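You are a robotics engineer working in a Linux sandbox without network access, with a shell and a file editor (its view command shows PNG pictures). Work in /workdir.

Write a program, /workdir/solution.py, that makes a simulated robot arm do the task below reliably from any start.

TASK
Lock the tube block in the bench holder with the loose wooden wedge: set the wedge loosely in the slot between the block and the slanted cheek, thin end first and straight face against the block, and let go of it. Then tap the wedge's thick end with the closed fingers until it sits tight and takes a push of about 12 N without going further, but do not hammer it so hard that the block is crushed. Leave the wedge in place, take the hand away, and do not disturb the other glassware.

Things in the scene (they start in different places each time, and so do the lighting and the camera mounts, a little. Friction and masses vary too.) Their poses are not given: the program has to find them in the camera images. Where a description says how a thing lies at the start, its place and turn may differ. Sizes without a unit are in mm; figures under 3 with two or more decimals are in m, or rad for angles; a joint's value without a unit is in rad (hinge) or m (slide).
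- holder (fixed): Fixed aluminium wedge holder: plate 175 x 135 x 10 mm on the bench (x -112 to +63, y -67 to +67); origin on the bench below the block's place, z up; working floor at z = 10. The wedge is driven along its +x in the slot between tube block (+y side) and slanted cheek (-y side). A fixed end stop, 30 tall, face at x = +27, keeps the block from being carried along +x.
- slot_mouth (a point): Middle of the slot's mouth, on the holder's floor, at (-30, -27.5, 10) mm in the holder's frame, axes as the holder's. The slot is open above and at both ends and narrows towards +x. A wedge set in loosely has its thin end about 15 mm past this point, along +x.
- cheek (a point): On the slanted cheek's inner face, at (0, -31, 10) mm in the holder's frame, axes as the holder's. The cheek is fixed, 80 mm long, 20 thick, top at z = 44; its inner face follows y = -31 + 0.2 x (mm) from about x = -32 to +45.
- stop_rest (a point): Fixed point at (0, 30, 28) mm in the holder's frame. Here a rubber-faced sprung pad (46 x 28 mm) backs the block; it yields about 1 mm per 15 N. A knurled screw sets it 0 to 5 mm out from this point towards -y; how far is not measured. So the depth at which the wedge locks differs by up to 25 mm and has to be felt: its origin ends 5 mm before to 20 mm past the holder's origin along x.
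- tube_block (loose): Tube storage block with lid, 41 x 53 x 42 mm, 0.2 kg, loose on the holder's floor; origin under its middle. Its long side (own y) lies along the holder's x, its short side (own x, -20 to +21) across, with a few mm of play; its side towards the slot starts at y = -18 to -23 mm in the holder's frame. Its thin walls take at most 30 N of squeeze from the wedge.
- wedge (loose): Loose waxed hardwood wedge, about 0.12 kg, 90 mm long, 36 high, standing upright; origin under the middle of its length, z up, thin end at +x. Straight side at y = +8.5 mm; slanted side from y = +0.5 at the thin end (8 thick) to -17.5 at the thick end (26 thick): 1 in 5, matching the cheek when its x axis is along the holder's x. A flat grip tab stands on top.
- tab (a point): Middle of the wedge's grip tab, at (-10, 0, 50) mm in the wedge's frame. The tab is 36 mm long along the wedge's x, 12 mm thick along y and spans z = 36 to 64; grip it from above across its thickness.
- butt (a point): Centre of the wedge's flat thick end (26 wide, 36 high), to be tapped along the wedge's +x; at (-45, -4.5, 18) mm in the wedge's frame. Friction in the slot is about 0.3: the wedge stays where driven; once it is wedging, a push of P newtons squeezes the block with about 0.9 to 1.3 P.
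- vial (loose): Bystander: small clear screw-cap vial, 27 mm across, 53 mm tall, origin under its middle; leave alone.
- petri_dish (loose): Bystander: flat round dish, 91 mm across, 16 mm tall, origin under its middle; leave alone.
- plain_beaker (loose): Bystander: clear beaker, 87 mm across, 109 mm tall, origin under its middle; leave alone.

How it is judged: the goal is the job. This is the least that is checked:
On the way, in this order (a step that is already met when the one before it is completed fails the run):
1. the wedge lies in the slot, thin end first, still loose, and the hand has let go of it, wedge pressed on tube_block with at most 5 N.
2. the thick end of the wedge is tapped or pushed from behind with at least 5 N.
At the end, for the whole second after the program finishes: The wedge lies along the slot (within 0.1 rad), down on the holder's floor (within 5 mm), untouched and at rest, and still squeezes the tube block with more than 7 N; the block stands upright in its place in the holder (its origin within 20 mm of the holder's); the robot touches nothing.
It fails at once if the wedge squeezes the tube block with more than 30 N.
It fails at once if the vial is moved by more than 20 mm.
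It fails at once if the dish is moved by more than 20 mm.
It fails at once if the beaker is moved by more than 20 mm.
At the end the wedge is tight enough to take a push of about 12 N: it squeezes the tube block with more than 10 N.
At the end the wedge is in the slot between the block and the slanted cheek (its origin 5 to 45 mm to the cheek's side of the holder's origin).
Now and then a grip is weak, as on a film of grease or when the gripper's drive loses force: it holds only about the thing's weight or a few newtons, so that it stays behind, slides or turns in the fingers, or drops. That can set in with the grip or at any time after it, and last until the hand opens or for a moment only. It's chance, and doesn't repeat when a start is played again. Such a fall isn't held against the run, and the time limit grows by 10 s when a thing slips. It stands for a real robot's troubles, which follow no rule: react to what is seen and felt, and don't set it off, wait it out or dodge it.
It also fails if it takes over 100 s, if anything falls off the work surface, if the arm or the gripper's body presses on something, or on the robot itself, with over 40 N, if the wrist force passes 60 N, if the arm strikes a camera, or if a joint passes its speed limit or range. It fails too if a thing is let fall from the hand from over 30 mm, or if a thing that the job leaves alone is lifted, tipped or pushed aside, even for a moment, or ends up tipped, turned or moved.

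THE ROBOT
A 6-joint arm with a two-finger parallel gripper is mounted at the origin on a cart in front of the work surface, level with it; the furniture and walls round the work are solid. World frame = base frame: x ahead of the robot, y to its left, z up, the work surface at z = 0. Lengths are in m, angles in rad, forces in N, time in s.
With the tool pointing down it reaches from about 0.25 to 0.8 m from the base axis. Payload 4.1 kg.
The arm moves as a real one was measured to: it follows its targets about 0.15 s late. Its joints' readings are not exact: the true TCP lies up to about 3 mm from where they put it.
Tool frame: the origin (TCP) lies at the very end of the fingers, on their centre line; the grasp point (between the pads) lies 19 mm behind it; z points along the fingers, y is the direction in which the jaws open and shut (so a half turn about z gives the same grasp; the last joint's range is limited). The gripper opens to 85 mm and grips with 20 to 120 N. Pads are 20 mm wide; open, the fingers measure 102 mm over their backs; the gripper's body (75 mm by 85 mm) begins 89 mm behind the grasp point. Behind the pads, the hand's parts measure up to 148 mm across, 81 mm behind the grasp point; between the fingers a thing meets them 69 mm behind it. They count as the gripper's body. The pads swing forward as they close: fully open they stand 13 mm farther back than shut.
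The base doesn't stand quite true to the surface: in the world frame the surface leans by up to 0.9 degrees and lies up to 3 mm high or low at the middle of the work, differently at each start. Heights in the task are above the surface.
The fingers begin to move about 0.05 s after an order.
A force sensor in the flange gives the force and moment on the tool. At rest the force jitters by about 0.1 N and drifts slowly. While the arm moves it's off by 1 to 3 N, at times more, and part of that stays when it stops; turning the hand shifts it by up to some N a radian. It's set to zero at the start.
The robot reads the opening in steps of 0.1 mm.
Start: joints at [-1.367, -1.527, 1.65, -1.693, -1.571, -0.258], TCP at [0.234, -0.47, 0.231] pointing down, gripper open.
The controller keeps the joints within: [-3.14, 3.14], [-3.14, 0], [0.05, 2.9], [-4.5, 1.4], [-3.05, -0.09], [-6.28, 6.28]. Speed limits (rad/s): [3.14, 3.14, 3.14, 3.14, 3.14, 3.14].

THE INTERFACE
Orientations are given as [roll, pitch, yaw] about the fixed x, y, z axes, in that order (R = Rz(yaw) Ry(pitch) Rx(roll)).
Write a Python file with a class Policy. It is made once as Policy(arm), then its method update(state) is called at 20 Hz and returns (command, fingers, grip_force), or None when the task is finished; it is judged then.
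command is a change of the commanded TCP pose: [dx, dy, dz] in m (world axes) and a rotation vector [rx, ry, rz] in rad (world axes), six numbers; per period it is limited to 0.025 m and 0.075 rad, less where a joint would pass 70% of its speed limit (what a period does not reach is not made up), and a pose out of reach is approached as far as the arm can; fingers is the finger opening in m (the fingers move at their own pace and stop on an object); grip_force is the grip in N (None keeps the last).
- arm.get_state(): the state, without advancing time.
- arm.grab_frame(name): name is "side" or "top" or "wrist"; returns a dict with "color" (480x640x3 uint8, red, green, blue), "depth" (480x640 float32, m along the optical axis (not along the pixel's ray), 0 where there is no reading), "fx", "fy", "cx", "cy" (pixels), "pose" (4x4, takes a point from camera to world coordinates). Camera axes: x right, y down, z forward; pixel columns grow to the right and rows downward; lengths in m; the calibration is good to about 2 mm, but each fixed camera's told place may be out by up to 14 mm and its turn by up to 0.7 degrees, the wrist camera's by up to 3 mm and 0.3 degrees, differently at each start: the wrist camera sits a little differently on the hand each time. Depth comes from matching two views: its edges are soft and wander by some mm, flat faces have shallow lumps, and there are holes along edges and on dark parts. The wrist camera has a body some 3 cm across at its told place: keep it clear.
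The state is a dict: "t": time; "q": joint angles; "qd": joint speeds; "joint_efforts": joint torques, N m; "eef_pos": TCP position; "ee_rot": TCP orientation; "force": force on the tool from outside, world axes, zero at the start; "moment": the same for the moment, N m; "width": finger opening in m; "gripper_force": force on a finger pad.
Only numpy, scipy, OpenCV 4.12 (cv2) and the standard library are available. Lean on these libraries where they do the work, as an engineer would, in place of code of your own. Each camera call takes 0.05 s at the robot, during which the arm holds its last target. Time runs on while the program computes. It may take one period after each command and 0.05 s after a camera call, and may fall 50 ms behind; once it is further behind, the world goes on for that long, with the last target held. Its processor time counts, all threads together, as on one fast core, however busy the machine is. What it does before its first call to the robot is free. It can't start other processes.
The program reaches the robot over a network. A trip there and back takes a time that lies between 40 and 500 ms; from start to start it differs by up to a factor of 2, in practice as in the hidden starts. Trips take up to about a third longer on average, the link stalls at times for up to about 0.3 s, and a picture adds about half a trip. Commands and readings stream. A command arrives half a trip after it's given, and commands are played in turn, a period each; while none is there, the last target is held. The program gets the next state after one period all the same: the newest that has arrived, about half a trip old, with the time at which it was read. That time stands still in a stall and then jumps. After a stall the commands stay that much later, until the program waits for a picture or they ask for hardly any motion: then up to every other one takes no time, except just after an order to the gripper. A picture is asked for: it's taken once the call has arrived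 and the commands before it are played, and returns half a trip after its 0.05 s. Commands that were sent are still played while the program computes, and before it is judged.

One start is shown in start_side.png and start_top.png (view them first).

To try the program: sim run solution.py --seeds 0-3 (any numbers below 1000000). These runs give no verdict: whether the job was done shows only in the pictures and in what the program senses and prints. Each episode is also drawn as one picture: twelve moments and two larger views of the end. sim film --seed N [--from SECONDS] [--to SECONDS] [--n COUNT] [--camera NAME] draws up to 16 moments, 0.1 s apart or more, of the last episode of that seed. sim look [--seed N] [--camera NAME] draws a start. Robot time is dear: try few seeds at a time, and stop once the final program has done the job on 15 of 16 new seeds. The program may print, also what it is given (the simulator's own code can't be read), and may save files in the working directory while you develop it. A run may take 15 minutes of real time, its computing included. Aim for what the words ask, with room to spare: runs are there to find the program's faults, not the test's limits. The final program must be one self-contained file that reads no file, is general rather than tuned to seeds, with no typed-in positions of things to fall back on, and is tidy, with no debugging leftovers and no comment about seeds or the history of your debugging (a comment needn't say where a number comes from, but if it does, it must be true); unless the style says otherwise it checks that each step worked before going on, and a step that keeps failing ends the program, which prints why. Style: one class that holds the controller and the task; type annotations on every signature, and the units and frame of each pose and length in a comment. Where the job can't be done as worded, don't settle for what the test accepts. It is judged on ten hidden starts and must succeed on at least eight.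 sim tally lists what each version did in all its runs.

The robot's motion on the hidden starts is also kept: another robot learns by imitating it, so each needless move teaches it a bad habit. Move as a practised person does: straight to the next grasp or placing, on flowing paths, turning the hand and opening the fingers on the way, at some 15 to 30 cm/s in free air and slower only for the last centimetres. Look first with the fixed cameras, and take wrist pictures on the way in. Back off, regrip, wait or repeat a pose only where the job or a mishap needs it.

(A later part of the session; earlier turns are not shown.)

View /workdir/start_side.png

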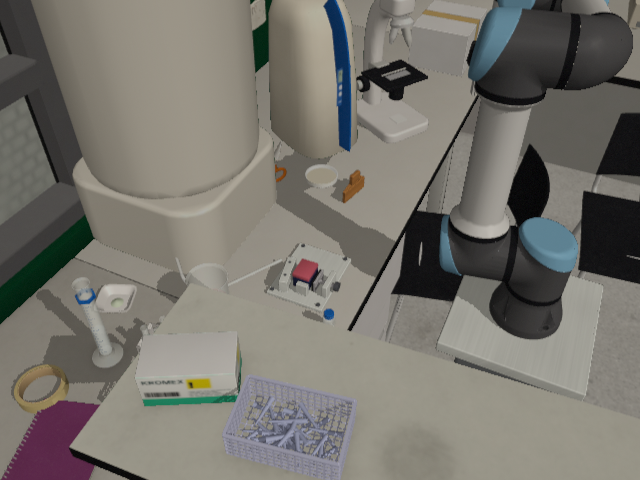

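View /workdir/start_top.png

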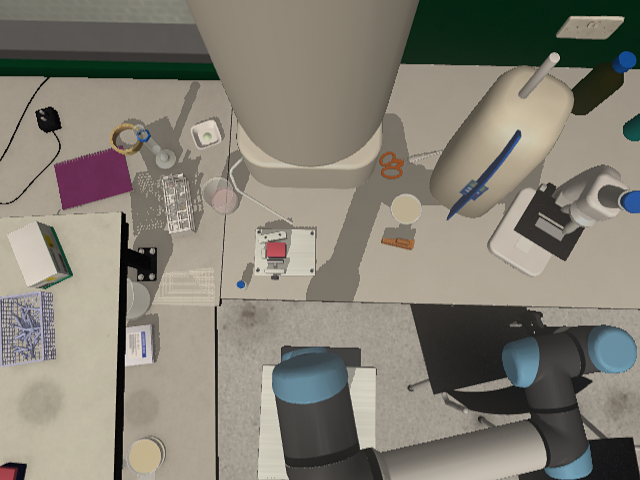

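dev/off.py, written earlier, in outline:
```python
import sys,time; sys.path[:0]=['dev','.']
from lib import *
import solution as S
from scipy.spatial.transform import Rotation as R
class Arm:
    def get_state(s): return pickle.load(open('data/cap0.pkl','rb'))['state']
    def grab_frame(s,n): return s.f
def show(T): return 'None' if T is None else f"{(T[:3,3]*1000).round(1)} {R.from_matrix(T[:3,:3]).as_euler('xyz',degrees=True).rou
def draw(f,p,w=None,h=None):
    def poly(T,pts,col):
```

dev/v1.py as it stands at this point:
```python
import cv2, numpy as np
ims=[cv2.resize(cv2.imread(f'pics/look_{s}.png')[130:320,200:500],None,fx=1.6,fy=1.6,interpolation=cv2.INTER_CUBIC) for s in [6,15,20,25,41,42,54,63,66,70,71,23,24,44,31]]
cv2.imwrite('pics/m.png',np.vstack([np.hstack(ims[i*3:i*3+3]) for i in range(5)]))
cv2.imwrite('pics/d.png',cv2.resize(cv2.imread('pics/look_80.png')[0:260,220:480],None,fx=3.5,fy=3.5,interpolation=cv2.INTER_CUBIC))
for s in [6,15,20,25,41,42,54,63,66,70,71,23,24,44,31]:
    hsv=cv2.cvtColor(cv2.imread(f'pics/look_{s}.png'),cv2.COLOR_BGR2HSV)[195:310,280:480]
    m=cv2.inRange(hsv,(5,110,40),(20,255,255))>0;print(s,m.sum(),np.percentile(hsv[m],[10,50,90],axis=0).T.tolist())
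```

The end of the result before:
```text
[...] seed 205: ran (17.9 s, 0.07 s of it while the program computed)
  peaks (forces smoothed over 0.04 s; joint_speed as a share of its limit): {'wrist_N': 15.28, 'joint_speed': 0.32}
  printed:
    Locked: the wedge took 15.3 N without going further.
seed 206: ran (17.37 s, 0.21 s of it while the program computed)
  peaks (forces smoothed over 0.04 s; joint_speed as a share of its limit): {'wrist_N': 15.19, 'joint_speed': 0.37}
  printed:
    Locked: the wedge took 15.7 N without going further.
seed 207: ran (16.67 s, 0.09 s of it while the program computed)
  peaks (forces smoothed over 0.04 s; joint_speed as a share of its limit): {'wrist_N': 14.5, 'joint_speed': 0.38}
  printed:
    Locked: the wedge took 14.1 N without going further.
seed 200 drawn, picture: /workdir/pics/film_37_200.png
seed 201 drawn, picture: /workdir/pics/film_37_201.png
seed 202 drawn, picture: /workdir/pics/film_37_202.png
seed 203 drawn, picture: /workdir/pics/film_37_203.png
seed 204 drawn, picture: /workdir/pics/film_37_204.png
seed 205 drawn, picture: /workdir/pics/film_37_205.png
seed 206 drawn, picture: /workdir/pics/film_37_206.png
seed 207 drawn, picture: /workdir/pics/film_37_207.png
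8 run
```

```bash
cd /workdir; sim run solution.py --seeds 208-215 | grep -v drawn; python3 - <<'E'
import cv2,glob,numpy as np
ims=[]
for s in range(200,216):
    f=sorted(glob.glob(f'pics/film_*_{s}.png'))[-1];im=cv2.imread(f)[675:,:600]
    ims.append(cv2.putText(cv2.resize(im,(400,300),interpolation=cv2.INTER_AREA),str(s),(5,40),0,.8,(0,0,255),2))
cv2.imwrite('pics/m.png',np.vstack([np.hstack(ims[i*4:i*4+4]) for i in range(4)]))
E
sim tally
```

View /workdir/pics/m.png

```text
seed 208: ran (18.62 s, 0.09 s of it while the program computed)
  peaks (forces smoothed over 0.04 s; joint_speed as a share of its limit): {'wrist_N': 15.77, 'joint_speed': 0.4}
  printed:
    Locked: the wedge took 15.6 N without going further.
seed 209: ran (16.95 s, 0.09 s of it while the program computed)
  peaks (forces smoothed over 0.04 s; joint_speed as a share of its limit): {'wrist_N': 14.88, 'joint_speed': 0.37}
  printed:
    Locked: the wedge took 14.2 N without going further.
seed 210: ran (17.02 s, 0.17 s of it while the program computed)
  peaks (forces smoothed over 0.04 s; joint_speed as a share of its limit): {'wrist_N': 14.95, 'joint_speed': 0.41}
  printed:
    Locked: the wedge took 15.5 N without going further.
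seed 211: ran (15.91 s, 0.09 s of it while the program computed)
  peaks (forces smoothed over 0.04 s; joint_speed as a share of its limit): {'wrist_N': 14.66, 'joint_speed': 0.38}
  printed:
    Locked: the wedge took 14.5 N without going further.
seed 212: ran (17.75 s, 0.08 s of it while the program computed)
  peaks (forces smoothed over 0.04 s; joint_speed as a share of its limit): {'wrist_N': 14.15, 'joint_speed': 0.38}
  printed:
    Locked: the wedge took 14.1 N without going further.
seed 213: ran (18.64 s, 0.08 s of it while the program computed)
  peaks (forces smoothed over 0.04 s; joint_speed as a share of its limit): {'wrist_N': 15.68, 'joint_speed': 0.39}
  printed:
    Locked: the wedge took 15.2 N without going further.
seed 214: ran (16.21 s, 0.08 s of it while the program computed)
  peaks (forces smoothed over 0.04 s; joint_speed as a share of its limit): {'wrist_N': 15.25, 'joint_speed': 0.33}
  printed:
    Locked: the wedge took 15.1 N without going further.
seed 215: ran (16.2 s, 0.09 s of it while the program computed)
  peaks (forces smoothed over 0.04 s; joint_speed as a share of its limit): {'wrist_N': 14.44, 'joint_speed': 0.37}
  printed:
    Locked: the wedge took 14.5 N without going further.
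8 run
versions 1-5: 6 runs
version 6, dev/run.py: 1 runs, on seeds 2; peak wrist force 23 N, highest fall 0 mm, largest shift of a thing to be left alone 0 mm
version 7, dev/run.py: 4 runs, on seeds 0,14,55,73; peak wrist force 41 N, highest fall 0 mm, largest shift of a thing to be left alone 0 mm
version 8, dev/run.py: 1 runs, on seeds 73; peak wrist force 15 N, highest fall 0 mm, largest shift of a thing to be left alone 0 mm
version 9, dev/run.py: 8 runs, on seeds 100-107; peak wrist force 15 N, highest fall 6 mm, largest shift of a thing to be left alone 0 mm
version 10, dev/run.py: 1 runs, on seeds 101; peak wrist force 16 N, highest fall 3 mm, largest shift of a thing to be left alone 0 mm
version 11, dev/run.py: 1 runs, on seeds 104; peak wrist force 12 N, highest fall 0 mm, largest shift of a thing to be left alone 0 mm
version 12, dev/run.py: 2 runs, on seeds 104,106; peak wrist force 15 N, highest fall 3 mm, largest shift of a thing to be left alone 0 mm
version 13, dev/run.py: 2 runs, on seeds 100,106; peak wrist force 15 N, highest fall 3 mm, largest shift of a thing to be left alone 0 mm
version 14, dev/run.py: 1 runs, on seeds 106; peak wrist force 15 N, highest fall 3 mm, largest shift of a thing to be left alone 0 mm
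version 15, dev/run.py: 1 runs, on seeds 102; peak wrist force 22 N, highest fall 0 mm, largest shift of a thing to be left alone 0 mm
version 16, dev/run.py: 1 runs, on seeds 103; peak wrist force 15 N, highest fall 11 mm, largest shift of a thing to be left alone 0 mm
version 17, solution.py as it stands: 16 runs, on seeds 200-215; peak wrist force 16 N, highest fall 0 mm, largest shift of a thing to be left alone 0 mm
```

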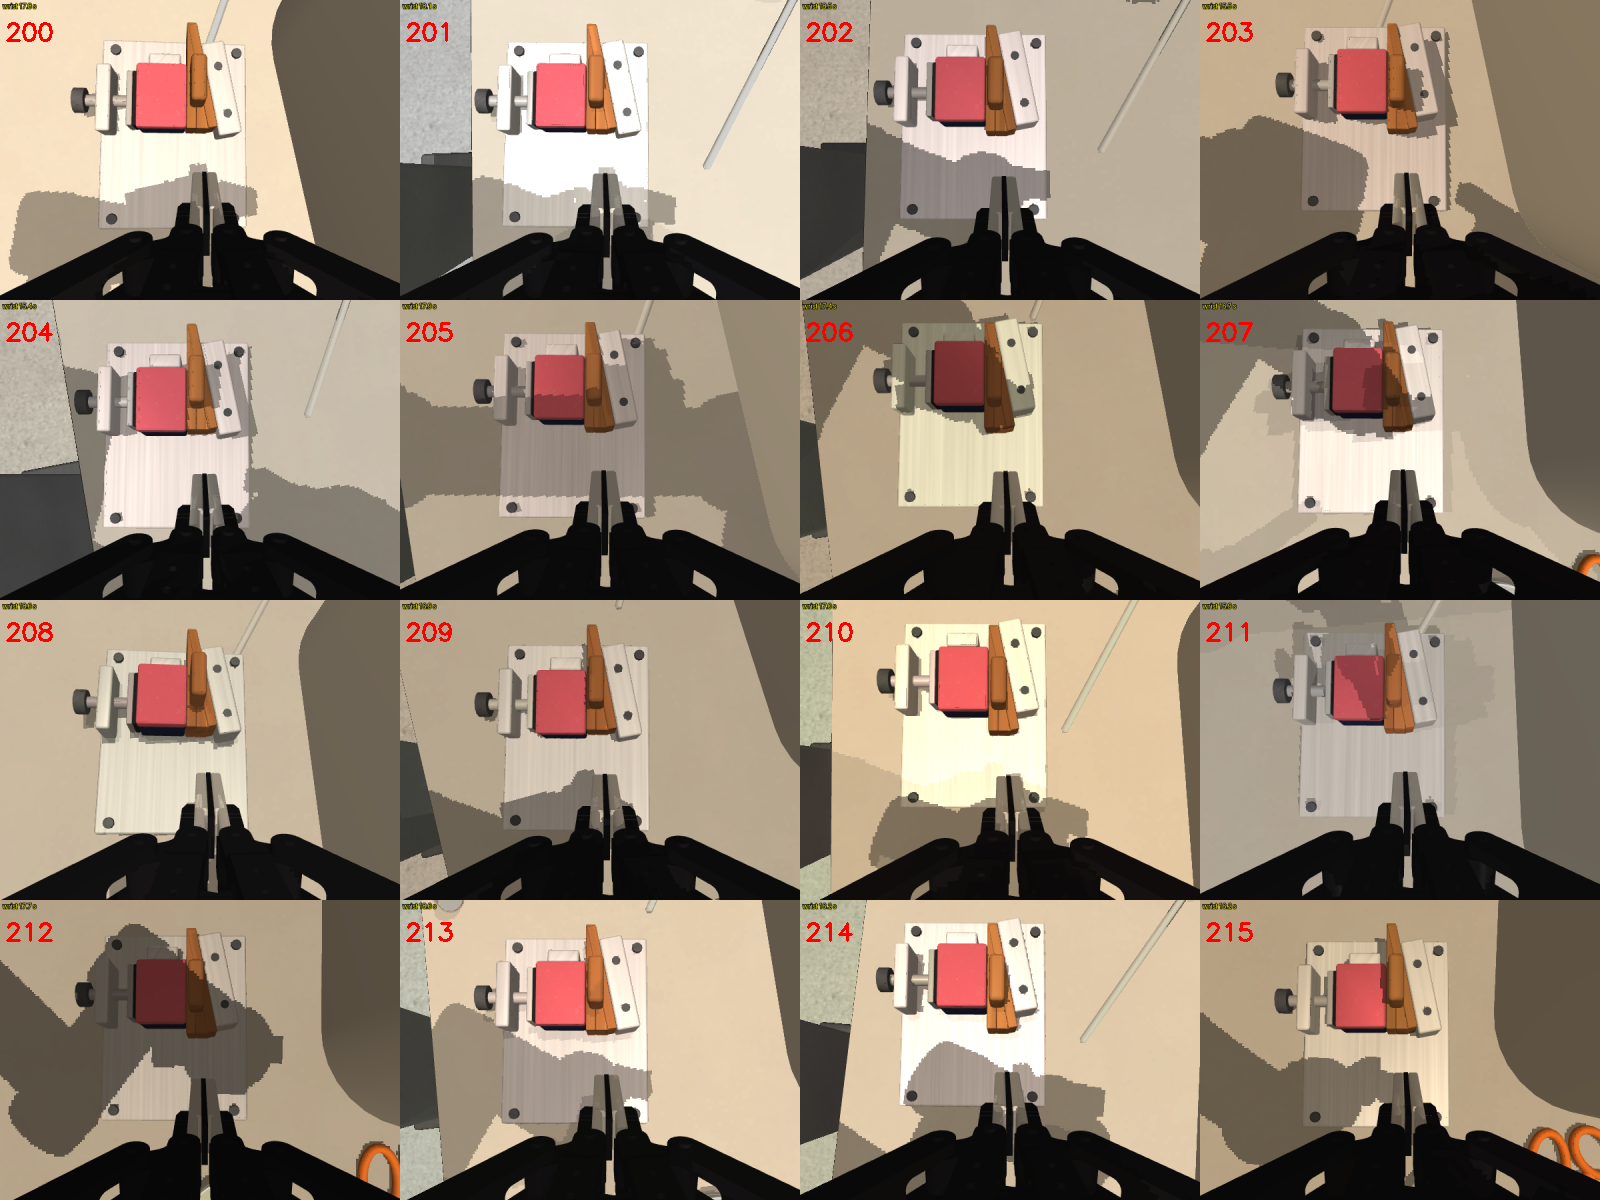

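```bash
cd /workdir; cat > dev/smoke.py <<'E'
import sys; sys.path[:0]=['dev','.']
from off import *
d=pickle.load(open('data/run15.pkl','rb'))
def fresh(k,force):
    a=Arm();p=S.Policy(a);a.f=d['frames'][0];p._survey();p.top_offset=d['fits'][1][1][:3,3]-p.top_wedge
    p.wedge=d['fits'][k][1].copy();p.bench=p._pose((0,0,-.001));p.target=p._on_bench(p.wedge[:3,3],p._heading(p.wedge))@p._grasp(p.lean)@p._pose((-.02,0,-.07))
    st=dict(p.state);a.get_state=lambda:st;a.f=d['frames'][1]
    def go(g):
        n=0;mx=np.zeros(2)
        while True:
            w=max(p.opening,p.thickness-force/15000)
            st.update(t=st['t']+.05,width=w,gripper_force=max(0,(p.thickness-w)*15000),eef_pos=p.target[:3,3],ee_rot=R.from_matrix(p.target[:3,:3]).as_euler('xyz'),qd=np.zeros(6));p.state=st
            try: T=next(g)
            except StopIteration as e: print('  ->',e.value,n,'ticks, largest step',mx.round(4),'astride',p.astride);return
            assert np.isfinite(T).all();mx=np.maximum(mx,[np.linalg.norm(T[:3,3]-p.target[:3,3]),p._angle(T,p.target)]);p.target=T;n+=1
    return p,go,st
print('stand up');p,go,_=fresh(2,22);go(p._stand_up());print('  wedge',show(p.wedge))
print('weak from the start');p,go,_=fresh(1,3);go(p._pick());go(p._find_wedge_again())
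print('weak at lift');p,go,st=fresh(1,3);go(p._pick());p._find_wedge=lambda f,e:e;go(p._carry())
print('weak in the air');p,go,st=fresh(1,3);go(p._pick());p._find_wedge=lambda f,e:e;p.target[2,3]+=.025;p.wedge[2,3]+=.025;go(p._carry());print('  wedge',show(p.wedge))
E
python3 dev/smoke.py; grep -n -i -E "seed|debug|pickle|open\(" solution.py; wc -l solution.py
```

```text
stand up
The wedge has fallen over; standing it up.
  -> None 137 ticks, largest step [0.0094 0.0693] astride False
  wedge [ 502. -196.    0.] [  0.    0.  131.1]
weak from the start
The grip is weak.
  -> False 18 ticks, largest step [0.0104 0.0032] astride True
  -> None 1 ticks, largest step [0. 0.] astride False
weak at lift
The grip is weak.
  -> False 18 ticks, largest step [0.0104 0.0032] astride True
The wedge is not well held; putting it down to grip again.
  -> False 13 ticks, largest step [0.0024 0.0035] astride True
weak in the air
The grip is weak.
  -> False 18 ticks, largest step [0.0104 0.0032] astride True
The wedge is not well held; putting it down to grip again.
  -> False 29 ticks, largest step [0.0024 0.0011] astride True
  wedge [ 478.  -180.8    0. ] [ 0.   0.  74.6]
953 solution.py
```

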